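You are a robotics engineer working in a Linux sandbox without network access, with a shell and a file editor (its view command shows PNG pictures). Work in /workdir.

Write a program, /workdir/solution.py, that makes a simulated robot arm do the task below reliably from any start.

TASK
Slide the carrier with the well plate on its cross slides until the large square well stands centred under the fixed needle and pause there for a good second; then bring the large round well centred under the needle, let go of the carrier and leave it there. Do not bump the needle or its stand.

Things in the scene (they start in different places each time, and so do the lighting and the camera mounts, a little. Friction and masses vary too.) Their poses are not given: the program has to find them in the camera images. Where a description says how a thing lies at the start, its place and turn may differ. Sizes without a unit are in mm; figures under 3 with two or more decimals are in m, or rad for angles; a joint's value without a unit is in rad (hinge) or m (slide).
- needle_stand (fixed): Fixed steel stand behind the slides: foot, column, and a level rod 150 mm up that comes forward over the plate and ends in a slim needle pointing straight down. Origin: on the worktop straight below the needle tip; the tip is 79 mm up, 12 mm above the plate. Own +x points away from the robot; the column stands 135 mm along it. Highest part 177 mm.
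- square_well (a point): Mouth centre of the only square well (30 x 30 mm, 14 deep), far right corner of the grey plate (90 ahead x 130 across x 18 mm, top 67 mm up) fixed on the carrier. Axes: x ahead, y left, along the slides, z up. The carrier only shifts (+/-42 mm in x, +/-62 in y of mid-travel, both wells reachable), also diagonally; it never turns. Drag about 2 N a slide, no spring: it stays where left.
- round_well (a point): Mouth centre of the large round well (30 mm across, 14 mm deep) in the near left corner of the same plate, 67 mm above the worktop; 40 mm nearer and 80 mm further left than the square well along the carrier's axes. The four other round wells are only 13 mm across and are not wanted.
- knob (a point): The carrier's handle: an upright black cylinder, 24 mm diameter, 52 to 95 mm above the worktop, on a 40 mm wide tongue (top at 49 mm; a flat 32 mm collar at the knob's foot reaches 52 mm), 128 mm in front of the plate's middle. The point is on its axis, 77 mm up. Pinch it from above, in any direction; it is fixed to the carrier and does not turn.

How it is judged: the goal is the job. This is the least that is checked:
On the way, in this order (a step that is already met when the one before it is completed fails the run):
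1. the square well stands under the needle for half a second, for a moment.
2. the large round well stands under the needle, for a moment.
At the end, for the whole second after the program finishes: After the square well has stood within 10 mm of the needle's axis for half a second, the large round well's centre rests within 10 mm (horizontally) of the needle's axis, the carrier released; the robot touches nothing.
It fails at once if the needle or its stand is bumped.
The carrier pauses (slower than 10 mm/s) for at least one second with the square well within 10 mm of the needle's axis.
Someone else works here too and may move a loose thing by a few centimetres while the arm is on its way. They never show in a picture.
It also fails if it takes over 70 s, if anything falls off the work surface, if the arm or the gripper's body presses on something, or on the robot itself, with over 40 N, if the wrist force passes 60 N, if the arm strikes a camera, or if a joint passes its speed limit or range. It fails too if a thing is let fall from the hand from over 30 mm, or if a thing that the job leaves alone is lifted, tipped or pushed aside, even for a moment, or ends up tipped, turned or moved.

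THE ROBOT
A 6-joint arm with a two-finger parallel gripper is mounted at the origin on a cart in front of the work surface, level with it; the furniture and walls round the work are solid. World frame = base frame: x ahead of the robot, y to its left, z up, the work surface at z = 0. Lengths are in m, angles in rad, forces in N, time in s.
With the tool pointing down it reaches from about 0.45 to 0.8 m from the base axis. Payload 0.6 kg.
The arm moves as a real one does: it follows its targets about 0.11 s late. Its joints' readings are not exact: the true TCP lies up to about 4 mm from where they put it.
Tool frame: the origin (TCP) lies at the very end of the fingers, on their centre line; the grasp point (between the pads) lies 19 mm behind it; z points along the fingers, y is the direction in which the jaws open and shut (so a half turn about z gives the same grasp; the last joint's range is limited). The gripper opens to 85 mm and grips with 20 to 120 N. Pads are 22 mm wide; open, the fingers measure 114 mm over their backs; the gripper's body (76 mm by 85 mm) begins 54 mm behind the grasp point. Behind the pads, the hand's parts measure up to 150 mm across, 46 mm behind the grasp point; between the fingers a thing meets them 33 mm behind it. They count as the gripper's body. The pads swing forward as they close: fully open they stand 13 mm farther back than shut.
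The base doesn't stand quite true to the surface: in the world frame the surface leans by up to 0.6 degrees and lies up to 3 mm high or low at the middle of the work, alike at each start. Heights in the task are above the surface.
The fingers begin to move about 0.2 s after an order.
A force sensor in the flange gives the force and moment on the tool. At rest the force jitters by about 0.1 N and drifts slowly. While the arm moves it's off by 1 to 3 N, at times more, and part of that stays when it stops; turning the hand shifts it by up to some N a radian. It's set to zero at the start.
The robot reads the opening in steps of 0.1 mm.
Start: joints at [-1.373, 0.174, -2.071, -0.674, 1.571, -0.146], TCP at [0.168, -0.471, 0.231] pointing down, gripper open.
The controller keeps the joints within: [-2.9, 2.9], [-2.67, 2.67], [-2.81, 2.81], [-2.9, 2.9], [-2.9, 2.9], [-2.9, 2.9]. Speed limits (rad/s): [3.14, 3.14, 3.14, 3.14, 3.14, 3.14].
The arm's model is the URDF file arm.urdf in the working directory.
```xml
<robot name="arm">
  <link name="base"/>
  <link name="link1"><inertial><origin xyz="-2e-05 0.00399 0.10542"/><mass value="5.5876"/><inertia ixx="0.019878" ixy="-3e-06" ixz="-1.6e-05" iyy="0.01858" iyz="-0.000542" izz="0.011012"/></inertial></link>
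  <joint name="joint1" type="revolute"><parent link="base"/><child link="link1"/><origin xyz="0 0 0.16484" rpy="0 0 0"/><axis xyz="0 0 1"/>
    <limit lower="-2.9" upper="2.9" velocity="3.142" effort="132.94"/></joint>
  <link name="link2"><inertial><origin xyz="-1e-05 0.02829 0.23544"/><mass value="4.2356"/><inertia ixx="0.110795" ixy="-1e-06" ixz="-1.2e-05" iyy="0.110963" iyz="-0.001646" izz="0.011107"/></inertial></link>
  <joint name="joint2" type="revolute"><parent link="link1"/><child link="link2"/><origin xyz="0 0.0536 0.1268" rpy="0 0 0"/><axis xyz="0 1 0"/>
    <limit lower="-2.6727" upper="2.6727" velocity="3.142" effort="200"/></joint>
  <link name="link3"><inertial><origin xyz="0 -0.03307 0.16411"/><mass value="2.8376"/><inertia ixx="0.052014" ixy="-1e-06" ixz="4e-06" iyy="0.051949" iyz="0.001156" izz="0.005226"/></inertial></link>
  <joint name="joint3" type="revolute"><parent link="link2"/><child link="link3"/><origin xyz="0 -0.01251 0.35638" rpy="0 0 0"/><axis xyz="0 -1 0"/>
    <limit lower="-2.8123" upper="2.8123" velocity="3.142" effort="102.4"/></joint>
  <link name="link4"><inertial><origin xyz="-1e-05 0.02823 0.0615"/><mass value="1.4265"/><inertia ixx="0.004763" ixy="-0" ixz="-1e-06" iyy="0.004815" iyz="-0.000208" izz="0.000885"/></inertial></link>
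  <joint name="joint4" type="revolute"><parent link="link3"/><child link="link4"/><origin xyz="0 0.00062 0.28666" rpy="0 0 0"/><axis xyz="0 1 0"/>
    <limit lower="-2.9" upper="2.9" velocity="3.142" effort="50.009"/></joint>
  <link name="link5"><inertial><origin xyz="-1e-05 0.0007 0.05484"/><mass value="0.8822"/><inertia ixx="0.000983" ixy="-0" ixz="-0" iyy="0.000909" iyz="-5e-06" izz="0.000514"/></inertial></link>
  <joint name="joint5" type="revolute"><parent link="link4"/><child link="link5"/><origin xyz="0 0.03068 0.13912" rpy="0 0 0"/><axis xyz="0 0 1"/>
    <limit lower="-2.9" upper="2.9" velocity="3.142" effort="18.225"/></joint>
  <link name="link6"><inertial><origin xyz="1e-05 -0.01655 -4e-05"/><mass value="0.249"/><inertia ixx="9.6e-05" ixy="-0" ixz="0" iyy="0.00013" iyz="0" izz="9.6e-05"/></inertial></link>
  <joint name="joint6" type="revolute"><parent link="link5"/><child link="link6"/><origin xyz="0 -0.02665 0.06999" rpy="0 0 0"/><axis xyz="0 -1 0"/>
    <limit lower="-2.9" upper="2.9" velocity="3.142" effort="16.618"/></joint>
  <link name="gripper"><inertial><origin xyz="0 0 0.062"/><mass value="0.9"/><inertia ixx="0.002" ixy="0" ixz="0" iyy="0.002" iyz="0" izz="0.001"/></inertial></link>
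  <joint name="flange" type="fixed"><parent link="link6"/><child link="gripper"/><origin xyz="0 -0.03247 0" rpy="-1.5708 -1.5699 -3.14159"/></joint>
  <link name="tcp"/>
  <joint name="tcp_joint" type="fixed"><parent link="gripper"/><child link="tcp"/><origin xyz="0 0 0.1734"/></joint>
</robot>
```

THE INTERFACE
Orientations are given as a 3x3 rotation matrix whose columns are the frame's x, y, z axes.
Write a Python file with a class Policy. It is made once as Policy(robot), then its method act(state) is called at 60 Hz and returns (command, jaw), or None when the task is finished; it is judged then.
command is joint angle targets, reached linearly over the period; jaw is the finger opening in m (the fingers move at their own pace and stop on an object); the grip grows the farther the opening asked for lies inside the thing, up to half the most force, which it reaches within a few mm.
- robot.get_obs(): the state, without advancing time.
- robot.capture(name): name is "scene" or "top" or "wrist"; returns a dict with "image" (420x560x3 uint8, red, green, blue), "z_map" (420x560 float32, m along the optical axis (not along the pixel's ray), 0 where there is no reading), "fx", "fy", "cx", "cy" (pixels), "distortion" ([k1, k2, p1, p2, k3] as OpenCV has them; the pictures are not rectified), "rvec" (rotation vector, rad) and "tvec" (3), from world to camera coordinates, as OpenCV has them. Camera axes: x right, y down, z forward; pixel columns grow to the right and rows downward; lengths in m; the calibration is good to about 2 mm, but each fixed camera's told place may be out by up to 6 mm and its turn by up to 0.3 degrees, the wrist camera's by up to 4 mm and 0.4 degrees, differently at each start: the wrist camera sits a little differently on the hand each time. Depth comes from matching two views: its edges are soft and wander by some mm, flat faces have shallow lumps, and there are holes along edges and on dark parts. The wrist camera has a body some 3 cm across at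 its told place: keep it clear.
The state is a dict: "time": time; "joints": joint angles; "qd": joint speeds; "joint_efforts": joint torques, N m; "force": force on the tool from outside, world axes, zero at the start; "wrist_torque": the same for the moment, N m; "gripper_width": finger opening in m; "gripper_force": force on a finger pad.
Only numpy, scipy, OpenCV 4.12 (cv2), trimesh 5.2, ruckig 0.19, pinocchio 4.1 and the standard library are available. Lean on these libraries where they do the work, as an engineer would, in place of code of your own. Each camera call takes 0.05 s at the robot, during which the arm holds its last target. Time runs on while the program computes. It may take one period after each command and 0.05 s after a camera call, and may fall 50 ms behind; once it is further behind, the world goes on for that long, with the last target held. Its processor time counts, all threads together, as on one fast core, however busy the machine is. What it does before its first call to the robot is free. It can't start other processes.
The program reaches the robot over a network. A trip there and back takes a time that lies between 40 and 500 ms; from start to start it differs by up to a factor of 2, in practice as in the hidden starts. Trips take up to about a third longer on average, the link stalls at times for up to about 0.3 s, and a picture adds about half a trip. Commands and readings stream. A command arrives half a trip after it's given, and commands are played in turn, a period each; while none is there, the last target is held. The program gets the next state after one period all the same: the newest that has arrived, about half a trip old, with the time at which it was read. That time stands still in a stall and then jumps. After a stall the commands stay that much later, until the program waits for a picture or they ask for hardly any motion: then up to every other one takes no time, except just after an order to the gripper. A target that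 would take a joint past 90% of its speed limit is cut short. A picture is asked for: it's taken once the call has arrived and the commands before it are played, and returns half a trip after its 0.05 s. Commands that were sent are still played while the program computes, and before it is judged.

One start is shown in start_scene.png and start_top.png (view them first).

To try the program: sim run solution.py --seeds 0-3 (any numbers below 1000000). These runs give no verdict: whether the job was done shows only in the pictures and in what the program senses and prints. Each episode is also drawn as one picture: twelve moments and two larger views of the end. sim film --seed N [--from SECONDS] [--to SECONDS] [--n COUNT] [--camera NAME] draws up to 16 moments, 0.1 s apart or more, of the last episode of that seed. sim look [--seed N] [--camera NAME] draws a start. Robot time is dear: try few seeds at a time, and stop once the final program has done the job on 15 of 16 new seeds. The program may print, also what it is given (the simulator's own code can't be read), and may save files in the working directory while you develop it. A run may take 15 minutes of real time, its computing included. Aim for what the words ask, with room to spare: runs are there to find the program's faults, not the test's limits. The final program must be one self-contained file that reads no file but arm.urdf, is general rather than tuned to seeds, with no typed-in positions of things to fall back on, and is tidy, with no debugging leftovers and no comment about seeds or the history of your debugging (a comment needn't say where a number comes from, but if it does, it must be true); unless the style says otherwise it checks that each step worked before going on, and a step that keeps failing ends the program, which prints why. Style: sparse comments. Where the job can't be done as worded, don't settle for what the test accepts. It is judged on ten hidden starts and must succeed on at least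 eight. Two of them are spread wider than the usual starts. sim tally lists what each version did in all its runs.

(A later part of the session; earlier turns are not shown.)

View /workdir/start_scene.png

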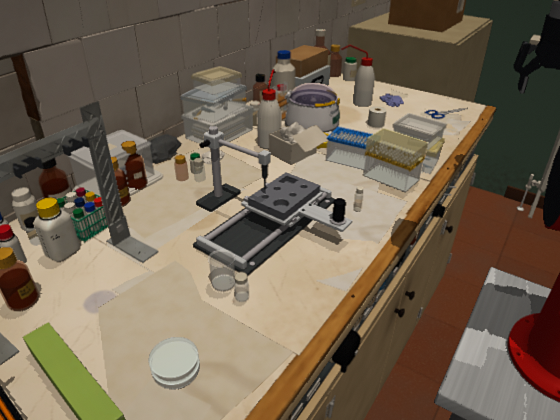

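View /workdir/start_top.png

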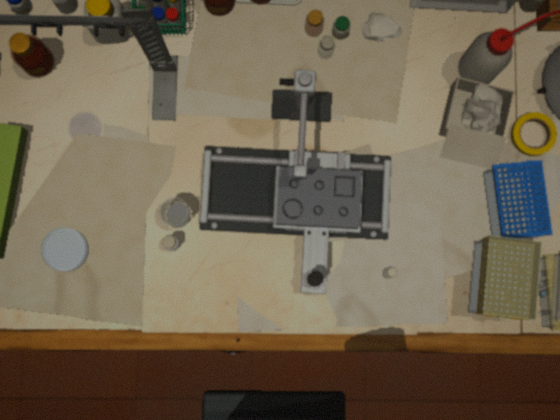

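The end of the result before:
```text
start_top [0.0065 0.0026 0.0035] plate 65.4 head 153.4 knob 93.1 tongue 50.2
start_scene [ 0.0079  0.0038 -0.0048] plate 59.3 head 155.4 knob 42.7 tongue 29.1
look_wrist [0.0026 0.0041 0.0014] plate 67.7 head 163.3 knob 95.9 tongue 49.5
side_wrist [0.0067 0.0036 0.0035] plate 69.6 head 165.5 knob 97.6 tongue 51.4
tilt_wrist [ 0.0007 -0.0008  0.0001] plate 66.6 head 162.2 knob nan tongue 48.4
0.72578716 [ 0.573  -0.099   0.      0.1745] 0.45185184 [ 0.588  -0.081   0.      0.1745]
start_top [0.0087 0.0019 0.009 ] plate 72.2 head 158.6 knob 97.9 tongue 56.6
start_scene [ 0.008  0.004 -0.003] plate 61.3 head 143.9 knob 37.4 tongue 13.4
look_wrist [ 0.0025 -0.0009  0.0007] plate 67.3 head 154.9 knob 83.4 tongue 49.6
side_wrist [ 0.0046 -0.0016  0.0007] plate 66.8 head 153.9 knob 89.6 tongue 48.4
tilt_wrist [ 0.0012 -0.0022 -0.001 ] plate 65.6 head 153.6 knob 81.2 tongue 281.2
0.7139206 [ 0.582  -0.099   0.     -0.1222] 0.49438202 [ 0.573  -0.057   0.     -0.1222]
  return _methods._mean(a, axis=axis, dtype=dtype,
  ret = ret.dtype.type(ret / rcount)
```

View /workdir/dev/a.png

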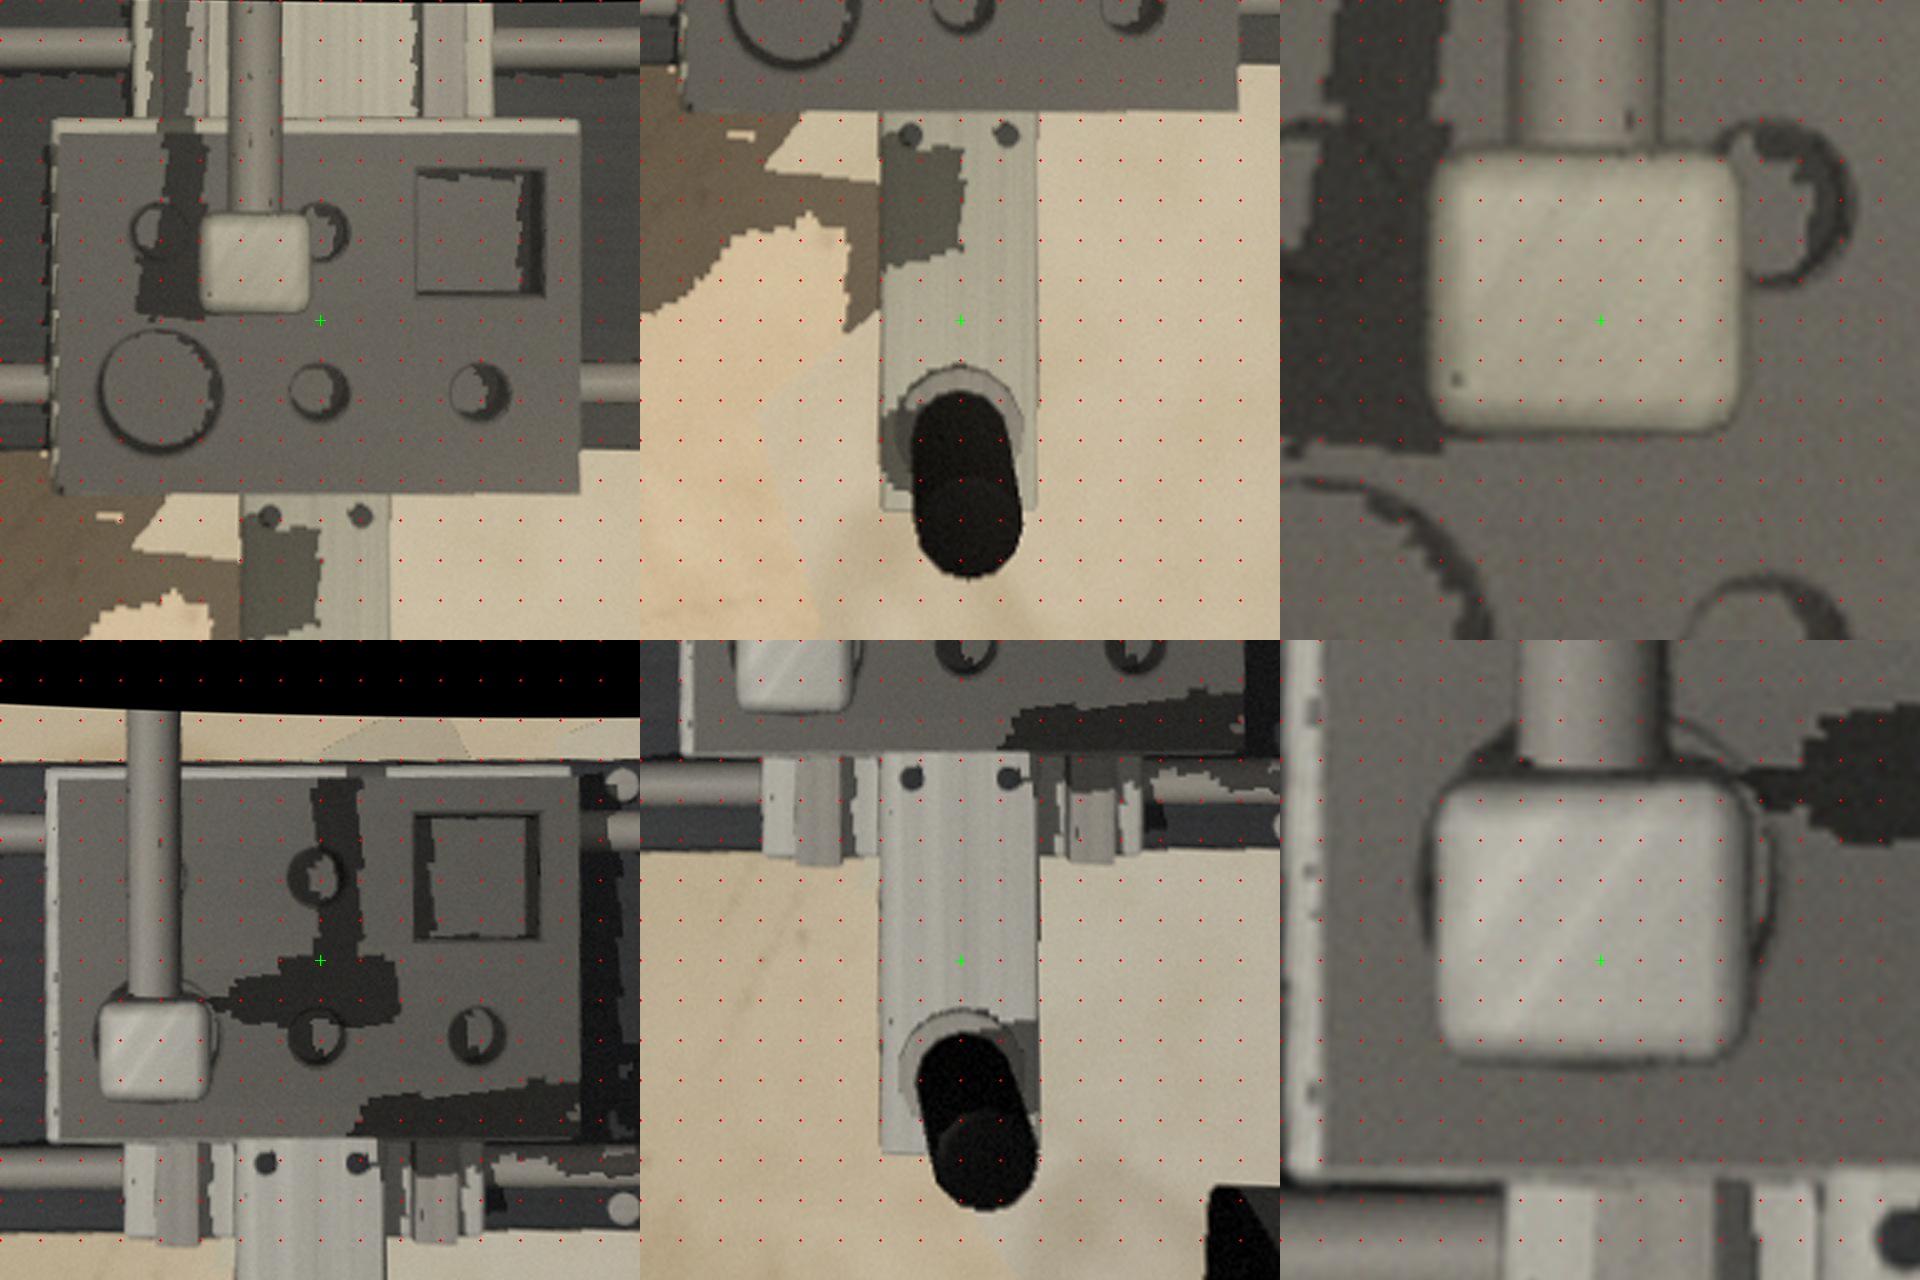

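```bash
cd /workdir; cat > solution.py <<'E'
"""Slide the square well, then the large round well, under the fixed needle.

The top camera finds the stage and checks each stop. The wrist camera measures plate and
needle in one picture, so that most of its calibration error cancels.
A pose is (x, y, z, yaw), with z on the worktop; the carrier's lies below the plate's middle.
"""
import cv2
import numpy as np
import pinocchio as pin
from ruckig import InputParameter, Ruckig, Trajectory
from scipy.ndimage import map_coordinates
from scipy.optimize import least_squares

cv2.setNumThreads(1)

DT = 1 / 60
ATTEMPTS = 4
LAST_START = 52.0

PLATE_TOP, TONGUE_TOP, HEAD_TOP, ROD_HEIGHT = 0.067, 0.049, 0.162, 0.150
PLATE_HALF = (0.045, 0.065)
KNOB_X, KNOB_RADIUS, KNOB_FOOT, KNOB_TOP = -0.128, 0.012, 0.052, 0.095
COLUMN_X = 0.135
WELLS = {"square": (0.020, -0.040), "round": (-0.020, 0.040)}

AREA_LO, AREA_HI = np.array([0.28, -0.42]), np.array([1.05, 0.42])
CELL = 0.003

DOWN = np.diag([1.0, -1.0, -1.0])
LOOKOUT = (-0.060, 0.0, 0.240)
HOVER = (KNOB_X, 0.0, 0.120)
GRIP = (KNOB_X, 0.0, 0.066)
JAW_OPEN, JAW_SHUT = 0.075, 0.0225
SLIDE_SPEED = 0.05
FORCE_LIMIT = 25.0
CENTRED = 0.003
UNMOVED = 0.004


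class StepFailed(Exception):
    pass


def require(condition, reason):
    if not condition:
        raise StepFailed(reason)


def rot(yaw):
    return pin.rpy.rpyToMatrix(0.0, 0.0, float(yaw))


def to_world(pose, points):
    return np.asarray(points) @ rot(pose[3]).T + pose[:3]


def to_local(pose, points):
    return (points - pose[:3]) @ rot(pose[3])


def shift_to_centre(well, carrier, stand):
    return np.r_[stand[:2] - to_world(carrier, (*WELLS[well], 0.0))[:2], 0.0]


class View:
    def __init__(self, shot):
        self.K = np.array([[shot["fx"], 0, shot["cx"]], [0, shot["fy"], shot["cy"]], [0, 0, 1]])
        self.dist, self.rvec, self.tvec = (
            np.asarray(shot[key], float) for key in ("distortion", "rvec", "tvec"))
        self.R = cv2.Rodrigues(self.rvec)[0]
        self.eye = -self.R.T @ self.tvec
        self.depth = shot["z_map"]
        grey = cv2.cvtColor(shot["image"], cv2.COLOR_RGB2GRAY).astype(np.float32)
        self.shade = np.log(cv2.GaussianBlur(grey, (0, 0), 0.6) + 20)

    def project(self, points):
        return cv2.projectPoints(points, self.rvec, self.tvec, self.K, self.dist)[0][:, 0]

    def relief(self):
        """Points with z as height above the worktop, and the worktop as z = plane . (x, y, 1)."""
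        v, u = np.nonzero(self.depth > 0)
        require(len(u) > 1000, "the picture has no depth")
        rays = cv2.undistortPoints(np.c_[u, v].astype(float)[:, None], self.K, self.dist)[:, 0]
        points = (np.c_[rays, np.ones(len(u))] * self.depth[v, u, None] - self.tvec) @ self.R
        points = points[np.all((points[:, :2] > AREA_LO) & (points[:, :2] < AREA_HI), axis=1)]
        low = points[abs(points[:, 2]) < 0.03][::20]
        require(len(low) > 100, "the worktop is not in view")
        plane = least_squares(lambda c: low[:, :2] @ c[:2] + c[2] - low[:, 2],
                              [0, 0, np.median(low[:, 2])], loss="cauchy", f_scale=0.002).x
        points[:, 2] -= points[:, :2] @ plane[:2] + plane[2]
        return points, plane


# Coarse search: footprints matched to slices of the depth picture.

def occupancy(points, z_lo, z_hi):
    grid = np.zeros(np.ceil((AREA_HI - AREA_LO) / CELL).astype(int) + 1, np.float32)
    inside = points[(points[:, 2] > z_lo) & (points[:, 2] < z_hi), :2]
    grid[tuple(np.rint((inside - AREA_LO) / CELL).astype(int).T)] = 1
    return grid


def stencil(yaw):
    steps = np.arange(-55, 56) * CELL
    cells = np.stack(np.meshgrid(steps, steps, indexing="ij"), -1)
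    return np.moveaxis(cells @ rot(yaw)[:2, :2], -1, 0)


def share(grid, mask):
    kernel = (mask / mask.sum()).astype(np.float32)
    return cv2.filter2D(grid, -1, kernel, borderType=cv2.BORDER_CONSTANT)


def peak(score, yaw):
    cell = np.unravel_index(score.argmax(), score.shape)
    return score[cell], np.r_[AREA_LO + CELL * np.array(cell), 0.0, yaw]


def search_carrier(points, yaws):
    plate, handle = occupancy(points, 0.056, 0.080), occupancy(points, 0.038, 0.105)

    def match(yaw):
        x, y = stencil(yaw)
        outside = np.maximum(abs(x) - PLATE_HALF[0], abs(y) - PLATE_HALF[1])
        top, rim = outside < 0, (outside >= 0) & (outside < 0.015)
        along = (x > -0.145) & (x < -0.085)
        tongue = along & (abs(y) < 0.020)
        beside = along & (abs(y) < 0.040) & ~tongue
        return peak((2 * (share(plate, top) - share(plate, rim))
                     + share(handle, tongue) - share(handle, beside)) / 3, yaw)

    score, pose = max(map(match, yaws), key=lambda found: found[0])
    require(score > 0.4, "the carrier was not found")
    return pose


def search_stand(points, carrier):
    local = to_local(carrier, points)
    near = (abs(local[:, 0] - 0.07) < 0.17) & (abs(local[:, 1]) < 0.12)
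    high = occupancy(points[near], 0.125, 0.19)
    x, y = stencil(carrier[3])
    head, column = np.hypot(x, y) < 0.011, np.hypot(x - COLUMN_X, y) < 0.016
    rod = (x > 0) & (x < COLUMN_X) & (abs(y) < 0.006)
    score, pose = peak(sum(share(high, part) for part in (head, column, rod)) / 3, carrier[3])
    require(score > 0.15, "the needle stand was not found")
    return pose


# Fine fit: model edges matched to the colour picture. An edge sample is a row of
# point (3), outward normal (3) and polarity (+1 brighter outside, -1 darker, 0 either).

def circle(centre, z, radius, polarity):
    angle = np.linspace(0, 2 * np.pi, max(12, round(2 * np.pi * radius / 0.002)), endpoint=False)
    return np.array([(centre[0] + radius * c, centre[1] + radius * s, z, c, s, 0, polarity)
                     for c, s in zip(np.cos(angle), np.sin(angle))])


def rectangle(centre, z, half, polarity, spacing=0.002, ends=True):
    def spread(h):
        return np.linspace(-h + 0.002, h - 0.002, round(2 * h / spacing))

    rows = [(x, s * half[1], z, 0, s, 0, polarity) for s in (-1, 1) for x in spread(half[0])]
    if ends:
        rows += [(s * half[0], y, z, s, 0, 0, polarity) for s in (-1, 1) for y in spread(half[1])]
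    return np.array(rows) + np.r_[centre, np.zeros(5)]


def plate_edges():
    small_wells = (0.020, 0.040), (0.020, 0.0), (-0.020, 0.0), (-0.020, -0.040)
    # Each well has a dark rim about 1 mm wide.
    return np.vstack([rectangle((0, 0), PLATE_TOP, PLATE_HALF, 0, spacing=0.004),
                      rectangle(WELLS["square"], PLATE_TOP, (0.016, 0.016), 1),
                      circle(WELLS["round"], PLATE_TOP, 0.016, 1),
                      *(circle(centre, PLATE_TOP, 0.0075, 1) for centre in small_wells)])


def carrier_edges(view, pose):
    to_eye = to_local(pose, view.eye) - (KNOB_X, 0, 0)
    top, foot = (circle((KNOB_X, 0), z, KNOB_RADIUS, 1) for z in (KNOB_TOP, KNOB_FOOT))
    knob = top[top[:, 3:6] @ to_eye < 0], foot[foot[:, 3:6] @ to_eye > 0]
    tongue = rectangle((-0.095, 0), TONGUE_TOP, (0.042, 0.020), 0, spacing=0.004, ends=False)
    screws = [circle((-0.055, y), TONGUE_TOP, 0.003, 1) for y in (-0.012, 0.012)]
    return np.vstack([plate_edges(), tongue, *knob, *screws])


def stand_edges():
    head = rectangle((0, 0), HEAD_TOP, (0.0085, 0.0095), -1, spacing=0.001)
    rod = rectangle((0.028, 0), ROD_HEIGHT, (0.017, 0.0045), -1, spacing=0.004, ends=False)
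    return np.vstack([head, rod])


def fit_edges(view, edges, pose, reach, turn=0.0):
    """Best pose within reach and turn of the one given, and its mean edge contrast (up to 1)."""
    polarity = edges[:, 6]
    for step in (0.001, 0.0002):
        pixels = view.project(to_world(pose, edges[:, :3]))
        outward = view.project(to_world(pose, edges[:, :3] + 1e-3 * edges[:, 3:6])) - pixels
        outward /= np.linalg.norm(outward, axis=1, keepdims=True)
        slopes = np.array([view.project(to_world(pose + nudge, edges[:, :3])) - pixels
                           for nudge in 1e-4 * np.eye(4)]) / 1e-4
        seen = np.all((pixels > 2) & (pixels < np.array(view.shade.shape[::-1]) - 3), axis=1)
        require(seen.sum() > 30, "too little of the stage is in view")
        shifts = np.arange(-round(reach / step), round(reach / step) + 1) * step
        yaw_step = step / abs(KNOB_X)
        turns = np.arange(-round(turn / yaw_step), round(turn / yaw_step) + 1) * yaw_step
        trials = np.stack(np.meshgrid(shifts, shifts, [0.0], turns), -1).reshape(-1, 4)
        at = pixels[seen] + np.tensordot(trials, slopes[:, seen], 1)
        outer, inner = (map_coordinates(view.shade.T, np.moveaxis(at + side * outward[seen], -1, 0),
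                                        order=1, mode="nearest") for side in (1, -1))
        contrast = np.tanh((outer - inner) / 0.25)
        scores = np.where(polarity[seen] == 0, abs(contrast), polarity[seen] * contrast).mean(1)
        pose = pose + trials[scores.argmax()]
        reach, turn = step, min(turn, yaw_step)
    return pose, scores.max()


def locate(view, edges, guess, what, reach=0.008, turn=0.0):
    pose, contrast = fit_edges(view, edges, guess, reach, turn)
    require(contrast > 0.2, f"the {what} is not clearly seen where it should be")
    return pose


def measure_stage(view, yaws):
    points, plane = view.relief()
    carrier = search_carrier(points, yaws)
    carrier[2] = plane @ np.r_[carrier[:2], 1]
    carrier = locate(view, carrier_edges(view, carrier), carrier, "carrier", turn=0.08)
    return carrier, points


class Arm:
    def __init__(self):
        self.model = pin.buildModelFromUrdf("arm.urdf")
        self.data = self.model.createData()
        self.tcp = self.model.getFrameId("tcp")

    def fk(self, q):
        pin.framesForwardKinematics(self.model, self.data, q)
        return self.data.oMf[self.tcp].copy()

    def ik(self, goal, q):
        for _ in range(80):
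            error = pin.log6(self.fk(q).actInv(goal)).vector
            if np.linalg.norm(error) < 1e-6:
                require(np.all(abs(q) < self.model.upperPositionLimit - 0.02),
                        "the move would take a joint to its limit")
                return q
            J = pin.computeFrameJacobian(self.model, self.data, q, self.tcp)
            step = np.linalg.solve(J.T @ J + 1e-6 * np.eye(6), J.T @ error)
            q = q + step * min(1.0, 0.3 / abs(step).max())
        raise StepFailed("the goal is out of reach")


def progress(length, speed):
    """Share of a jerk-limited move that is done after each period."""
    length = max(length, 1e-6)
    job, path = InputParameter(1), Trajectory(1)
    job.target_position = [length]
    job.max_velocity, job.max_acceleration, job.max_jerk = [speed], [3 * speed], [15 * speed]
    Ruckig(1).calculate(job, path)
    times = np.linspace(0, path.duration, int(path.duration / DT) + 2)[1:]
    return [path.at_time(t)[0][0] / length for t in times]


class Policy:
    """Each step is a generator that sets q and jaw and yields once per period."""

    def __init__(self, robot):
        self.robot = robot
        self.arm = Arm()
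        self.state = robot.get_obs()
        self.q = np.array(self.state["joints"])
        self.jaw = JAW_OPEN
        self.top_stand = None
        self.square_done = False
        self.steps = self.run()

    def act(self, state):
        self.state = state
        try:
            next(self.steps)
        except StopIteration:
            return None
        except StepFailed as failure:
            print(f"Giving up: {failure}.")
            return None
        return self.q, self.jaw

    def run(self):
        yield from self.find_stage()
        for attempt in range(ATTEMPTS + 1):
            last = attempt == ATTEMPTS or self.state["time"] > LAST_START
            try:
                carrier, stand = yield from self.survey()
                miss = np.linalg.norm(shift_to_centre("round", carrier, stand))
                if self.square_done and miss < CENTRED:
                    print(f"Done: released with the round well {1e3 * miss:.1f} mm off the needle.")
                    return
                require(not last, "no attempts or time left to centre the wells")
                yield from self.visit_wells(carrier, stand)
            except StepFailed as failure:
                if last:
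                    raise
                print(f"Attempt {attempt + 1} failed: {failure}.")
            yield from self.let_go()

    def find_stage(self):
        for tries_left in reversed(range(ATTEMPTS)):
            view = yield from self.look("top")
            try:
                carrier, points = measure_stage(view, np.radians(np.arange(-66, 67, 3)))
                self.top_stand = locate(view, stand_edges(), search_stand(points, carrier),
                                        "needle's head", reach=0.012)
                return
            except StepFailed:
                if not tries_left:
                    raise

    def survey(self):
        yaw = self.top_stand[3]
        lookout = to_world(np.r_[self.top_stand[:2], 0.0, yaw], LOOKOUT)
        yield from self.swing(pin.SE3(rot(yaw) @ DOWN, lookout))
        view = yield from self.look("wrist")
        carrier, points = measure_stage(view, [yaw])
        guess = np.r_[self.top_stand[:2], carrier[2:]]
        stand = locate(view, stand_edges(), guess, "needle's head", reach=0.025)
        heights = points[np.linalg.norm(points[:, :2] - stand[:2], axis=1) < 0.007, 2]
        require(np.sum(abs(heights - HEAD_TOP) < 0.01) > 0.6 * len(heights),
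                "the needle's head does not show in the depth picture")
        return carrier, stand

    def visit_wells(self, carrier, stand):
        carrier = yield from self.grasp(carrier)
        hand = self.position()
        if not self.square_done:
            yield from self.centre("square", hand + shift_to_centre("square", carrier, stand))
            yield from self.hold(1.5)
            self.square_done = True
        yield from self.centre("round", hand + shift_to_centre("round", carrier, stand))

    def grasp(self, carrier):
        """Pinch the knob; returns the surveyed pose plus the shift the closing jaws gave it."""
        yield from self.line(to_world(carrier, HOVER), 0.2)
        before = yield from self.track(carrier, UNMOVED)
        yield from self.line(to_world(before, GRIP), 0.07)
        before = yield from self.track(before, UNMOVED)
        self.jaw = JAW_SHUT
        yield from self.until(self.holding, 3.0, "the jaws did not close on the knob")
        yield from self.hold(0.2)
        after = yield from self.track(before, KNOB_RADIUS)
        return carrier + after - before

    def track(self, carrier, allowed):
        view = yield from self.look("wrist")
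        found = locate(view, carrier_edges(view, carrier), carrier, "carrier", reach=0.012)
        require(np.linalg.norm(found[:2] - carrier[:2]) < allowed, "the carrier has been moved")
        return found

    def centre(self, well, goal):
        for _ in range(ATTEMPTS):
            yield from self.line(goal, SLIDE_SPEED)
            require(self.holding(), "the knob slipped out of the jaws")
            view = yield from self.look("top")
            stand = self.top_stand
            guess = stand + np.r_[shift_to_centre(well, stand, stand), 0.0]
            carrier = locate(view, plate_edges(), guess, "plate", reach=0.015)
            shift = shift_to_centre(well, carrier, stand)
            if np.linalg.norm(shift) < CENTRED:
                print(f"The {well} well stands {1e3 * np.linalg.norm(shift):.1f} mm off the needle.")
                return
            goal = goal + shift
        raise StepFailed(f"the {well} well would not come under the needle")

    def let_go(self):
        self.jaw = JAW_OPEN
        yield from self.until(lambda: self.state["gripper_width"] > JAW_OPEN - 0.01, 3.0,
                              "the jaws did not open")
        here = self.position()
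        yield from self.line(np.r_[here[:2], max(here[2], HOVER[2])], 0.15, guarded=False)

    def holding(self):
        return (abs(self.state["gripper_width"] - 2 * KNOB_RADIUS) < 0.003
                and self.state["gripper_force"] > 3.0)

    def position(self):
        return self.arm.fk(self.q).translation.copy()

    def look(self, camera):
        view = View(self.robot.capture(camera))
        yield
        return view

    def swing(self, goal):
        start, end = self.q, self.arm.ik(goal, self.q)
        for done in progress(abs(end - start).max(), 0.8):
            self.q = start + done * (end - start)
            yield
        yield from self.settle()

    def line(self, goal, speed, guarded=True):
        start, rest_force = self.arm.fk(self.q), np.array(self.state["force"])
        way = goal - start.translation
        for done in progress(np.linalg.norm(way), speed):
            self.q = self.arm.ik(pin.SE3(start.rotation, start.translation + done * way), self.q)
            yield
            if guarded:
                require(np.linalg.norm(self.state["force"] - rest_force) < FORCE_LIMIT,
                        "the hand met resistance")
        yield from self.settle()

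    def settle(self):
        def arrived():
            return (abs(self.state["joints"] - self.q).max() < 0.004
                    and abs(self.state["qd"]).max() < 0.012)

        yield from self.until(arrived, 3.0, "the arm did not reach its target")

    def hold(self, seconds):
        end = self.state["time"] + seconds
        while self.state["time"] < end:
            yield

    def until(self, condition, seconds, reason):
        end = self.state["time"] + seconds
        while not condition():
            require(self.state["time"] < end, reason)
            yield
E
cat > dev/t4.py <<'E'
import sys,glob,pickle,time;sys.path.insert(0,'.')
import solution as S
from solution import *
np.set_printoptions(precision=4,suppress=True)
f0=S.fit_edges
def fe(*a,**k):
    t=time.process_time();r=f0(*a,**k);print('   fit',r[0],'d',r[0]-a[2],'score %.2f t %.2f'%(r[1],time.process_time()-t));return r
S.fit_edges=fe
def crop(v,pts,ctr,h,marks=()):
    c=v.project(ctr[None])[0].round().astype(int);k=480/(2*h)
    M=np.array([[k,0,240-k*c[0]],[0,k,240-k*c[1]]],float)
    im=cv2.warpAffine(v.im,M,(480,480),flags=cv2.INTER_CUBIC);im=cv2.convertScaleAbs(im,alpha=1.4)
    for p in v.project(pts): cv2.circle(im,tuple(np.round((p-c)*k+240).astype(int).tolist()),1,(0,0,255),-1)
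    return im
def V(s):
    v=View(s);v.im=s['image'][...,::-1].copy();return v
if __name__=='__main__':
  r=[]
  for f in sorted(glob.glob('dev/c_*.pkl')):
    d=pickle.load(open(f,'rb'));ims=[]
    v=V(d['start_top']);c,p=measure_stage(v,np.radians(np.arange(-66,67,3)));n=S.locate(v,stand_edges(),search_stand(p,c),'h',.012)
    print('top',to_local(c,n[:3])*1e3,c[3]);ims.append(crop(v,np.vstack([to_world(c,carrier_edges(v,c)[::2,:3]),to_world(n,stand_edges()[::3,:3])]),to_world(c,[-.04,0,.06]),70))
    S.locate(V(d['hover_top']),plate_edges(),c,'p',.015)
    for k in('look','tilt','side'):
        v=V(d[k+'_wrist']);cw=S.locate(v,carrier_edges(v,c),np.r_[c[:2],v.relief()[1]@np.r_[c[:2],1],c[3]],'c',.02,.02)
        nw=S.locate(v,stand_edges(),np.r_[n[:2],cw[2:]],'h',.025);print(k,to_local(cw,nw[:3])*1e3,cw[3])
        if k=='look':
            rel=to_local(cw,nw[:3]);cl=cw
            ims.append(crop(v,np.vstack([to_world(cw,carrier_edges(v,cw)[::2,:3]),to_world(nw,stand_edges()[::3,:3])]),to_world(cw,[-.05,0,.06]),150))
        else:
            ims.append(crop(v,to_world(cw,[rel+[0,0,z] for z in(.079,.09,.1,.12,.14,.162)]),to_world(cw,rel+[0,0,.11]),50))
    v=V(d['hover_wrist']);S.locate(v,carrier_edges(v,cl),cl,'c',.012)
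    for off in([.03,0,0,0],[0,.03,0,0],[-.02,.0,0,0]): fe(v,carrier_edges(v,cl),cl+off,.012)
    r.append(np.hstack(ims))
  cv2.imwrite('dev/a.png',np.vstack(r))
E
python3 dev/t4.py
```

View /workdir/dev/a.png

```text
   fit [ 0.5732 -0.0976  0.0037  0.143 ] d [ 0.0022 -0.0016  0.     -0.0141] score 0.51 t 0.63
   fit [ 0.588  -0.0794  0.      0.143 ] d [-0.004  -0.0014  0.      0.    ] score 0.61 t 0.02
top [17.2429 15.9047 -3.656 ] 0.14301713267948965
   fit [ 0.5732 -0.0976  0.0037  0.143 ] d [0. 0. 0. 0.] score 0.44 t 0.08
   fit [ 0.575  -0.0982  0.0018  0.1743] d [ 0.0018 -0.0006  0.      0.0312] score 0.66 t 0.80
   fit [ 0.5898 -0.0794  0.0018  0.1743] d [0.0018 0.     0.     0.    ] score 0.57 t 0.06
look [17.8355 15.9491  0.    ] 0.17426713267948965
   fit [ 0.5754 -0.0992  0.0002  0.1743] d [ 0.0022 -0.0016  0.      0.0312] score 0.63 t 0.66
   fit [ 0.6138 -0.0614  0.0002  0.1743] d [0.0258 0.018  0.     0.    ] score 0.44 t 0.05
tilt [44.3724 30.5694  0.    ] 0.17426713267948965
   fit [ 0.5756 -0.0992  0.004   0.1727] d [ 0.0024 -0.0016  0.      0.0297] score 0.61 t 0.71
   fit [ 0.5902 -0.0806  0.004   0.1727] d [ 0.0022 -0.0012  0.      0.    ] score 0.57 t 0.06
side [17.5792 15.8143  0.    ] 0.17270463267948966
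   fit [ 0.575  -0.098   0.0018  0.1743] d [0.     0.0002 0.     0.    ] score 0.65 t 0.04
   fit [ 0.596  -0.0944  0.0018  0.1743] d [-0.009   0.0038  0.      0.    ] score 0.22 t 0.02
   fit [ 0.5636 -0.0598  0.0018  0.1743] d [-0.0114  0.0084  0.      0.    ] score 0.20 t 0.03
   fit [ 0.5644 -0.1     0.0018  0.1743] d [ 0.0094 -0.0018  0.      0.    ] score 0.21 t 0.04
   fit [ 0.59   -0.0994  0.0092 -0.1297] d [ 0.001  -0.0034  0.     -0.025 ] score 0.62 t 0.59
   fit [ 0.5842 -0.0566  0.     -0.1297] d [-0.0048  0.0004  0.      0.    ] score 0.80 t 0.02
top [-11.2877  41.6901  -9.2109] -0.12971975511965977
   fit [ 0.5898 -0.0996  0.0092 -0.1297] d [-0.0002 -0.0002  0.      0.    ] score 0.58 t 0.08
   fit [ 0.583  -0.0984  0.001  -0.1188] d [-0.007   0.001   0.      0.0109] score 0.64 t 0.83
   fit [ 0.576  -0.0566  0.001  -0.1188] d [-0.0082  0.      0.      0.    ] score 0.77 t 0.06
look [-11.9041  40.6759   0.    ] -0.11878225511965977
   fit [ 0.584  -0.099  -0.0008 -0.1203] d [-0.006   0.0004  0.      0.0094] score 0.73 t 0.70
   fit [ 0.5766 -0.0566 -0.0008 -0.1203] d [-0.0076  0.      0.      0.    ] score 0.69 t 0.05
tilt [-12.4368  41.2049   0.    ] -0.12034475511965978
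   fit [ 0.5834 -0.0982  0.0009 -0.1188] d [-0.0066  0.0012  0.      0.0109] score 0.74 t 0.74
   fit [ 0.5764 -0.0562  0.0009 -0.1188] d [-0.0078  0.0004  0.      0.    ] score 0.76 t 0.05
side [-11.9278  40.8745   0.    ] -0.11878225511965977
   fit [ 0.5826 -0.0982  0.001  -0.1188] d [-0.0004  0.0002  0.      0.    ] score 0.73 t 0.03
   fit [ 0.6036 -0.1004  0.001  -0.1188] d [-0.0094 -0.002   0.      0.    ] score 0.22 t 0.03
   fit [ 0.5872 -0.0582  0.001  -0.1188] d [0.0042 0.0102 0.     0.    ] score 0.22 t 0.03
   fit [ 0.5514 -0.0944  0.001  -0.1188] d [-0.0116  0.004   0.      0.    ] score 0.23 t 0.05
```

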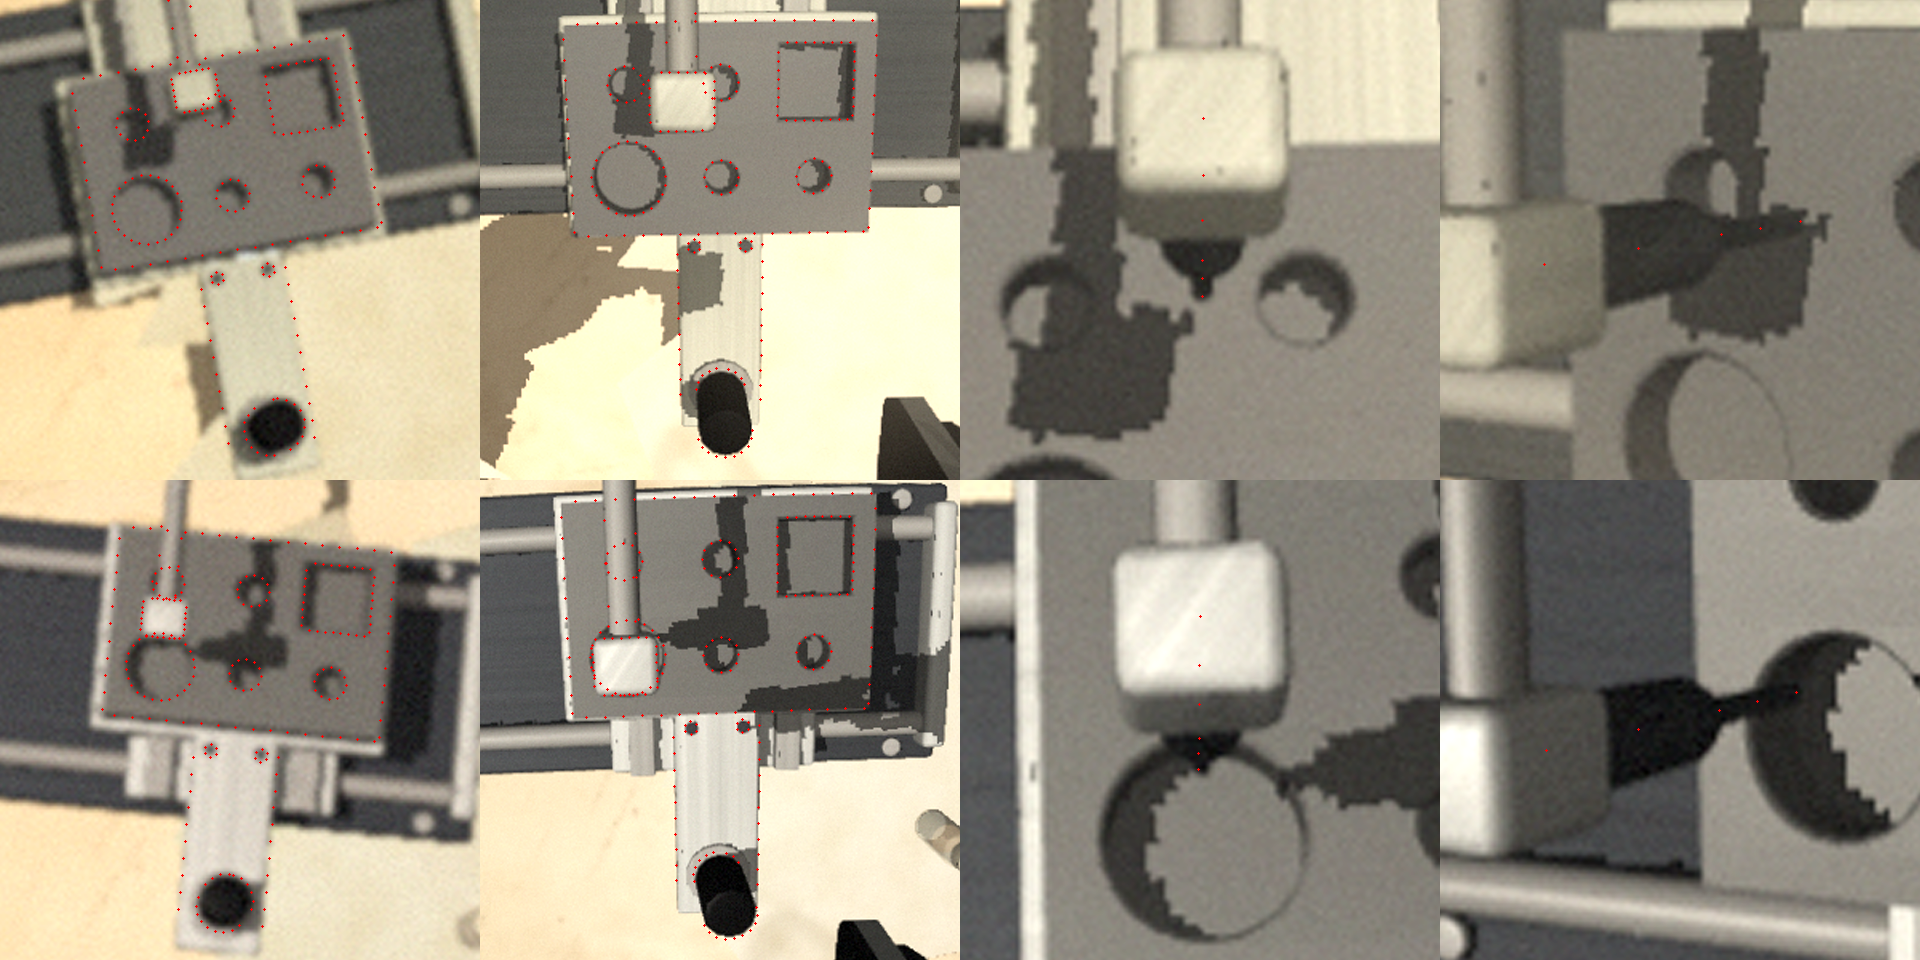

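```bash
cd /workdir; cat > dev/t5.py <<'E'
import sys;sys.path.insert(0,'dev')
from t4 import *
S.fit_edges=f0
for f in sorted(glob.glob('dev/c_*.pkl'))+sorted(glob.glob('dev/g_*.pkl')):
    d=pickle.load(open(f,'rb'))
    v=V(d.get('start_top') or d['top']);c,p=measure_stage(v,np.radians(np.arange(-66,67,3)))
    print(f,c)
    for E in(carrier_edges(v,c),plate_edges()):
        print(np.array([f0(v,E,c+[0,0,0,a],.004)[1] for a in np.arange(-.04,.041,.01)]).round(2))
d=pickle.load(open('dev/c_573.pkl','rb'));v=V(d['start_top']);v.image=d['start_top']['image']
import core
v=core.View(d['start_top']);w=core.View(d['look_wrist'])
ims=[core.ortho(x,np.array(p),.067,.17,.00055) for x,p in((v,[.5732,-.0976,0,.143]),(v,[.5732,-.0976,0,.1743]),(w,[.575,-.0982,.0018,.1743]))]
for a in ims:
    a[::51,::2]=(0,0,255);a[::2,3::51]=(0,0,255)
cv2.imwrite('dev/a.png',np.hstack(ims))
E
python3 dev/t5.py
```

View /workdir/dev/a.png

```text
dev/c_573.pkl [ 0.5732 -0.0976  0.0037  0.143 ]
[0.42 0.45 0.48 0.5  0.51 0.51 0.5  0.48 0.46]
[0.37 0.4  0.42 0.44 0.44 0.45 0.45 0.44 0.43]
dev/c_588.pkl [ 0.59   -0.0994  0.0092 -0.1297]
[0.5  0.55 0.58 0.61 0.62 0.61 0.59 0.56 0.52]
[0.48 0.51 0.54 0.56 0.58 0.59 0.58 0.56 0.54]
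dev/g_0_855.pkl [ 0.5618 -0.042   0.0012 -0.1344]
[0.4  0.45 0.49 0.51 0.52 0.51 0.5  0.47 0.44]
[0.36 0.39 0.42 0.45 0.46 0.45 0.43 0.41 0.38]
dev/g_1_4895.pkl [ 0.5898 -0.0994  0.0093 -0.129 ]
[0.51 0.55 0.58 0.61 0.62 0.61 0.59 0.55 0.52]
[0.48 0.51 0.54 0.56 0.58 0.58 0.57 0.55 0.53]
dev/g_2_5239.pkl [ 0.62   -0.0478  0.0026  0.3783]
[0.38 0.4  0.4  0.4  0.41 0.39 0.36 0.33 0.28]
[0.3  0.31 0.31 0.32 0.32 0.31 0.3  0.28 0.26]
dev/g_3_6596.pkl [ 0.5724 -0.0974  0.0035  0.1555]
[0.46 0.48 0.5  0.5  0.51 0.5  0.48 0.46 0.43]
[0.41 0.43 0.44 0.44 0.45 0.45 0.44 0.43 0.42]
```

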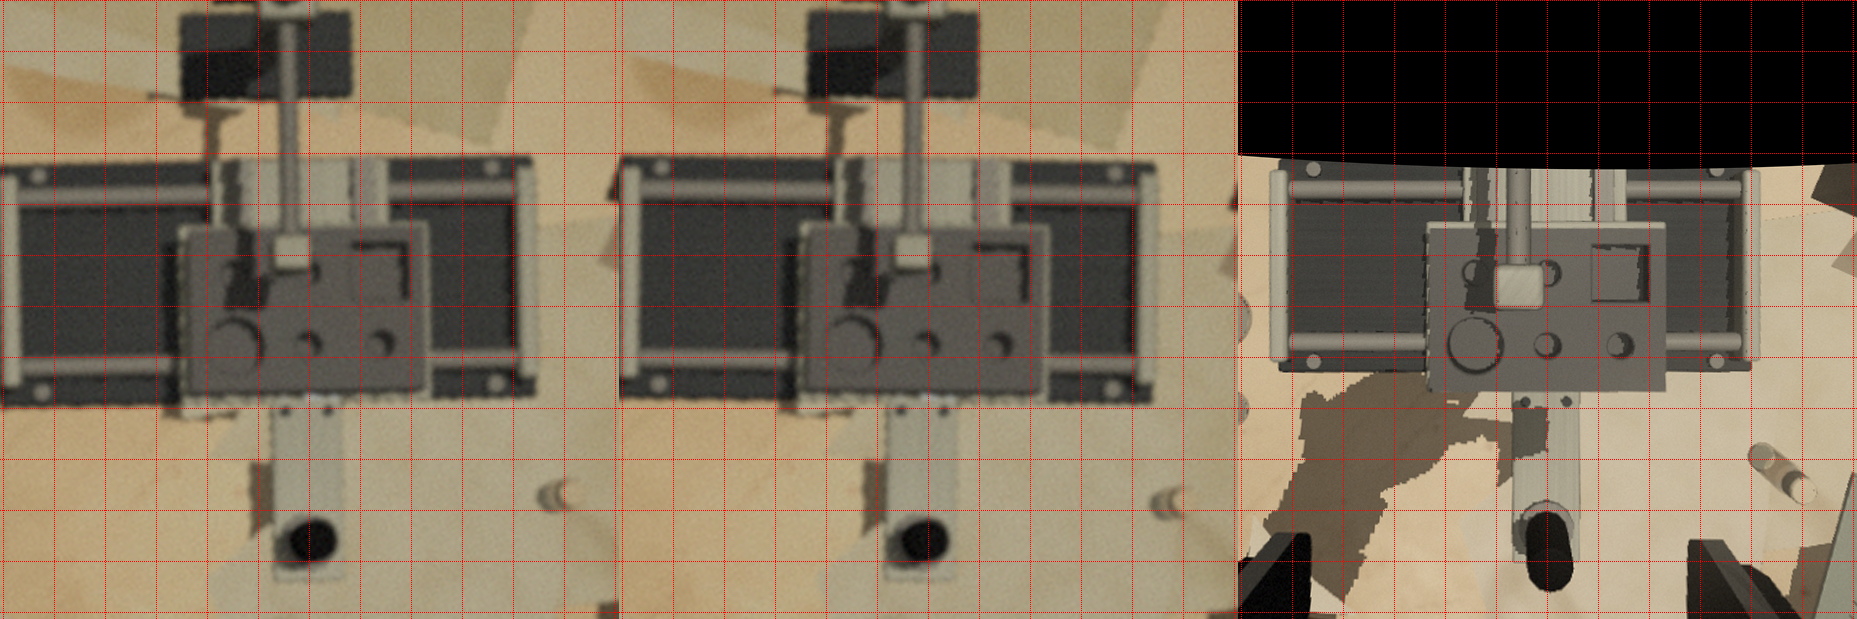

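```bash
cd /workdir; python3 - <<'E'
s=open('solution.py').read()
def rep(a,b):
    global s
    assert s.count(a)==1,a
    s=s.replace(a,b)
rep('''def plate_edges():
''','''def plate_edges(view, pose):
    # A narrow bright ledge runs round the plate's foot; the plate hides it on averted sides.
    outline = rectangle((0, 0), PLATE_TOP, PLATE_HALF, 0, spacing=0.003)
    to_eye = to_local(pose, view.eye) - outline[:, :3]
    facing = np.sum(to_eye * outline[:, 3:6], axis=1) / to_eye[:, 2]
    outline[facing > 0, 2] = TONGUE_TOP
    outline[facing > -0.1, 6] = 1
''')
rep('''    return np.vstack([rectangle((0, 0), PLATE_TOP, PLATE_HALF, 0, spacing=0.004),
''','''    return np.vstack([outline,
''')
rep("np.vstack([plate_edges(), tongue","np.vstack([plate_edges(view, pose), tongue")
rep("locate(view, plate_edges(), guess","locate(view, plate_edges(view, guess), guess")
rep("contrast > 0.2,","contrast > 0.27,")
a=s.index("def measure_stage");b=s.index("class Arm")
s=s[:a]+'''def locate_carrier(view, points, plane, yaws):
    guess = search_carrier(points, yaws)
    guess[2] = plane @ np.r_[guess[:2], 1]
    return locate(view, carrier_edges(view, guess), guess, "carrier", reach=0.007, turn=0.07)


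'''+s[b:]
rep("what, reach=0.008, turn","what, reach, turn")
rep('''

# Fine fit:''','''

def search_head(points, stand, carrier):
    high = points[(np.linalg.norm(points[:, :2] - stand[:2], axis=1) < 0.04) & (points[:, 2] > 0.14)]
    require(len(high) > 300, "the needle's head was not found")
    top = high[high[:, 2] > np.percentile(high[:, 2], 85) - 0.003]
    return np.r_[np.median(top[:, :2], axis=0), carrier[2:]]


# Fine fit:''')
rep('''                carrier, points = measure_stage(view, np.radians(np.arange(-66, 67, 3)))
''','''                points, plane = view.relief()
                carrier = locate_carrier(view, points, plane, np.radians(np.arange(-66, 67, 3)))
''')
rep('"needle\'s head", reach=0.012)','"needle\'s head", reach=0.010)')
a=s.index("        carrier, points = measure_stage(view, [yaw])");b=s.index("        return carrier, stand\n")
s=s[:a]+'''        points, plane = view.relief()
        carrier = locate_carrier(view, points, plane, [yaw])
        guess = search_head(points, self.top_stand, carrier)
        stand = locate(view, stand_edges(), guess, "needle's head", reach=0.003)
        self.top_stand[3] = carrier[3]
'''+s[b:]
open('solution.py','w').write(s)
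E
cat > dev/wrap_tail.py <<'E'

import pickle, os
_f0=fit_edges
_SC=[]
def fit_edges(view,edges,pose,reach,turn=0.0):
    r=_f0(view,edges,pose,reach,turn);d=r[0]-pose
    _SC.append('%.2f(%.1f,%.1f)'%(r[1],d[0]*1e3,d[1]*1e3));_L.append(('fit',r[0].copy(),edges));return r
_L=[]
_P=Policy
class _R:
    def __init__(s,r,p): s.r=r;s.p=p
    def get_obs(s): return s.r.get_obs()
    def capture(s,n):
        c=s.r.capture(n);_L.append((n,c,s.p.state['time']));_SC.append('|%s@%.1f'%(n[0],s.p.state['time']));return c
class Policy(_P):
    def __init__(s,r):
        super().__init__(_R(r,s));s.tr=[]
    def act(s,st):
        o=super().act(st)
        s.tr.append(np.r_[st['time'],s.arm.fk(st['joints']).translation,st['force'],st['gripper_width'],st['gripper_force'],s.position(),st['joints']])
        if o is None:
            print(' '.join(_SC));T=np.array(s.tr)
            n='dev/r_%d_%d.pkl'%tuple(abs(_L[0][1]['tvec'][1:])*1e4)
            print(n,'stand',None if s.top_stand is None else s.top_stand.round(3),'min r %.3f'%np.hypot(T[:,1],T[:,2]).min(),'j3 %.2f'%T[:,14].min(),'grip %.0f'%T[:,8].max())
            pickle.dump((_L,T),open(n,'wb'))
        return o
E
cat solution.py dev/wrap_tail.py > dev/wrapped.py; sim run dev/wrapped.py --seeds 0-1
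```

```text
seed 0: ran (22.91 s, 1.23 s of it while the program computed)
  peaks (forces smoothed over 0.04 s; joint_speed as a share of its limit): {'wrist_N': 9.52, 'joint_speed': 0.29}
  printed:
    The square well stands 2.0 mm off the needle.
    The round well stands 1.6 mm off the needle.
    Done: released with the round well 0.8 mm off the needle.
    |t@0.0 0.53(0.0,0.0) 0.86(-6.6,0.2) |w@3.5 0.58(2.2,3.6) 0.77(0.0,0.2) |w@5.8 0.67(-0.4,-1.6) |w@7.8 0.65(0.4,-0.2) |w@9.3 0.63(0.0,-2.0) |t@12.2 0.45(0.4,-2.0) |t@16.6 0.40(-0.8,-1.4) |w@20.9 0.50(1.0,-1.2) 0.77(-0.2,0.2)
    dev/r_5673_13202.pkl stand [ 0.543 -0.009  0.    -0.122] min r 0.397 j3 -2.61 grip 31
seed 1: ran (25.14 s, 1.19 s of it while the program computed)
  peaks (forces smoothed over 0.04 s; joint_speed as a share of its limit): {'wrist_N': 10.01, 'joint_speed': 0.25}
  printed:
    The square well stands 2.4 mm off the needle.
    The round well stands 1.8 mm off the needle.
    Done: released with the round well 1.6 mm off the needle.
    |t@0.0 0.50(-1.2,-1.2) 0.59(-4.0,-4.2) |w@3.5 0.67(1.0,3.8) 0.58(-0.2,-0.2) |w@6.0 0.63(0.0,0.2) |w@8.3 0.61(0.4,-0.2) |w@9.9 0.59(-0.2,1.8) |t@12.4 0.39(0.0,2.4) |t@17.2 0.47(-1.0,4.4) |t@18.6 0.48(0.4,-1.8) |w@23.0 0.51(3.6,2.6) 0.73(-0.2,-0.4)
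    dev/r_5342_13292.pkl stand [ 0.588 -0.079  0.     0.173] min r 0.443 j3 -2.45 grip 33
seed 0 drawn, picture: /workdir/pics/film_8_0.png
seed 1 drawn, picture: /workdir/pics/film_8_1.png
2 run
```

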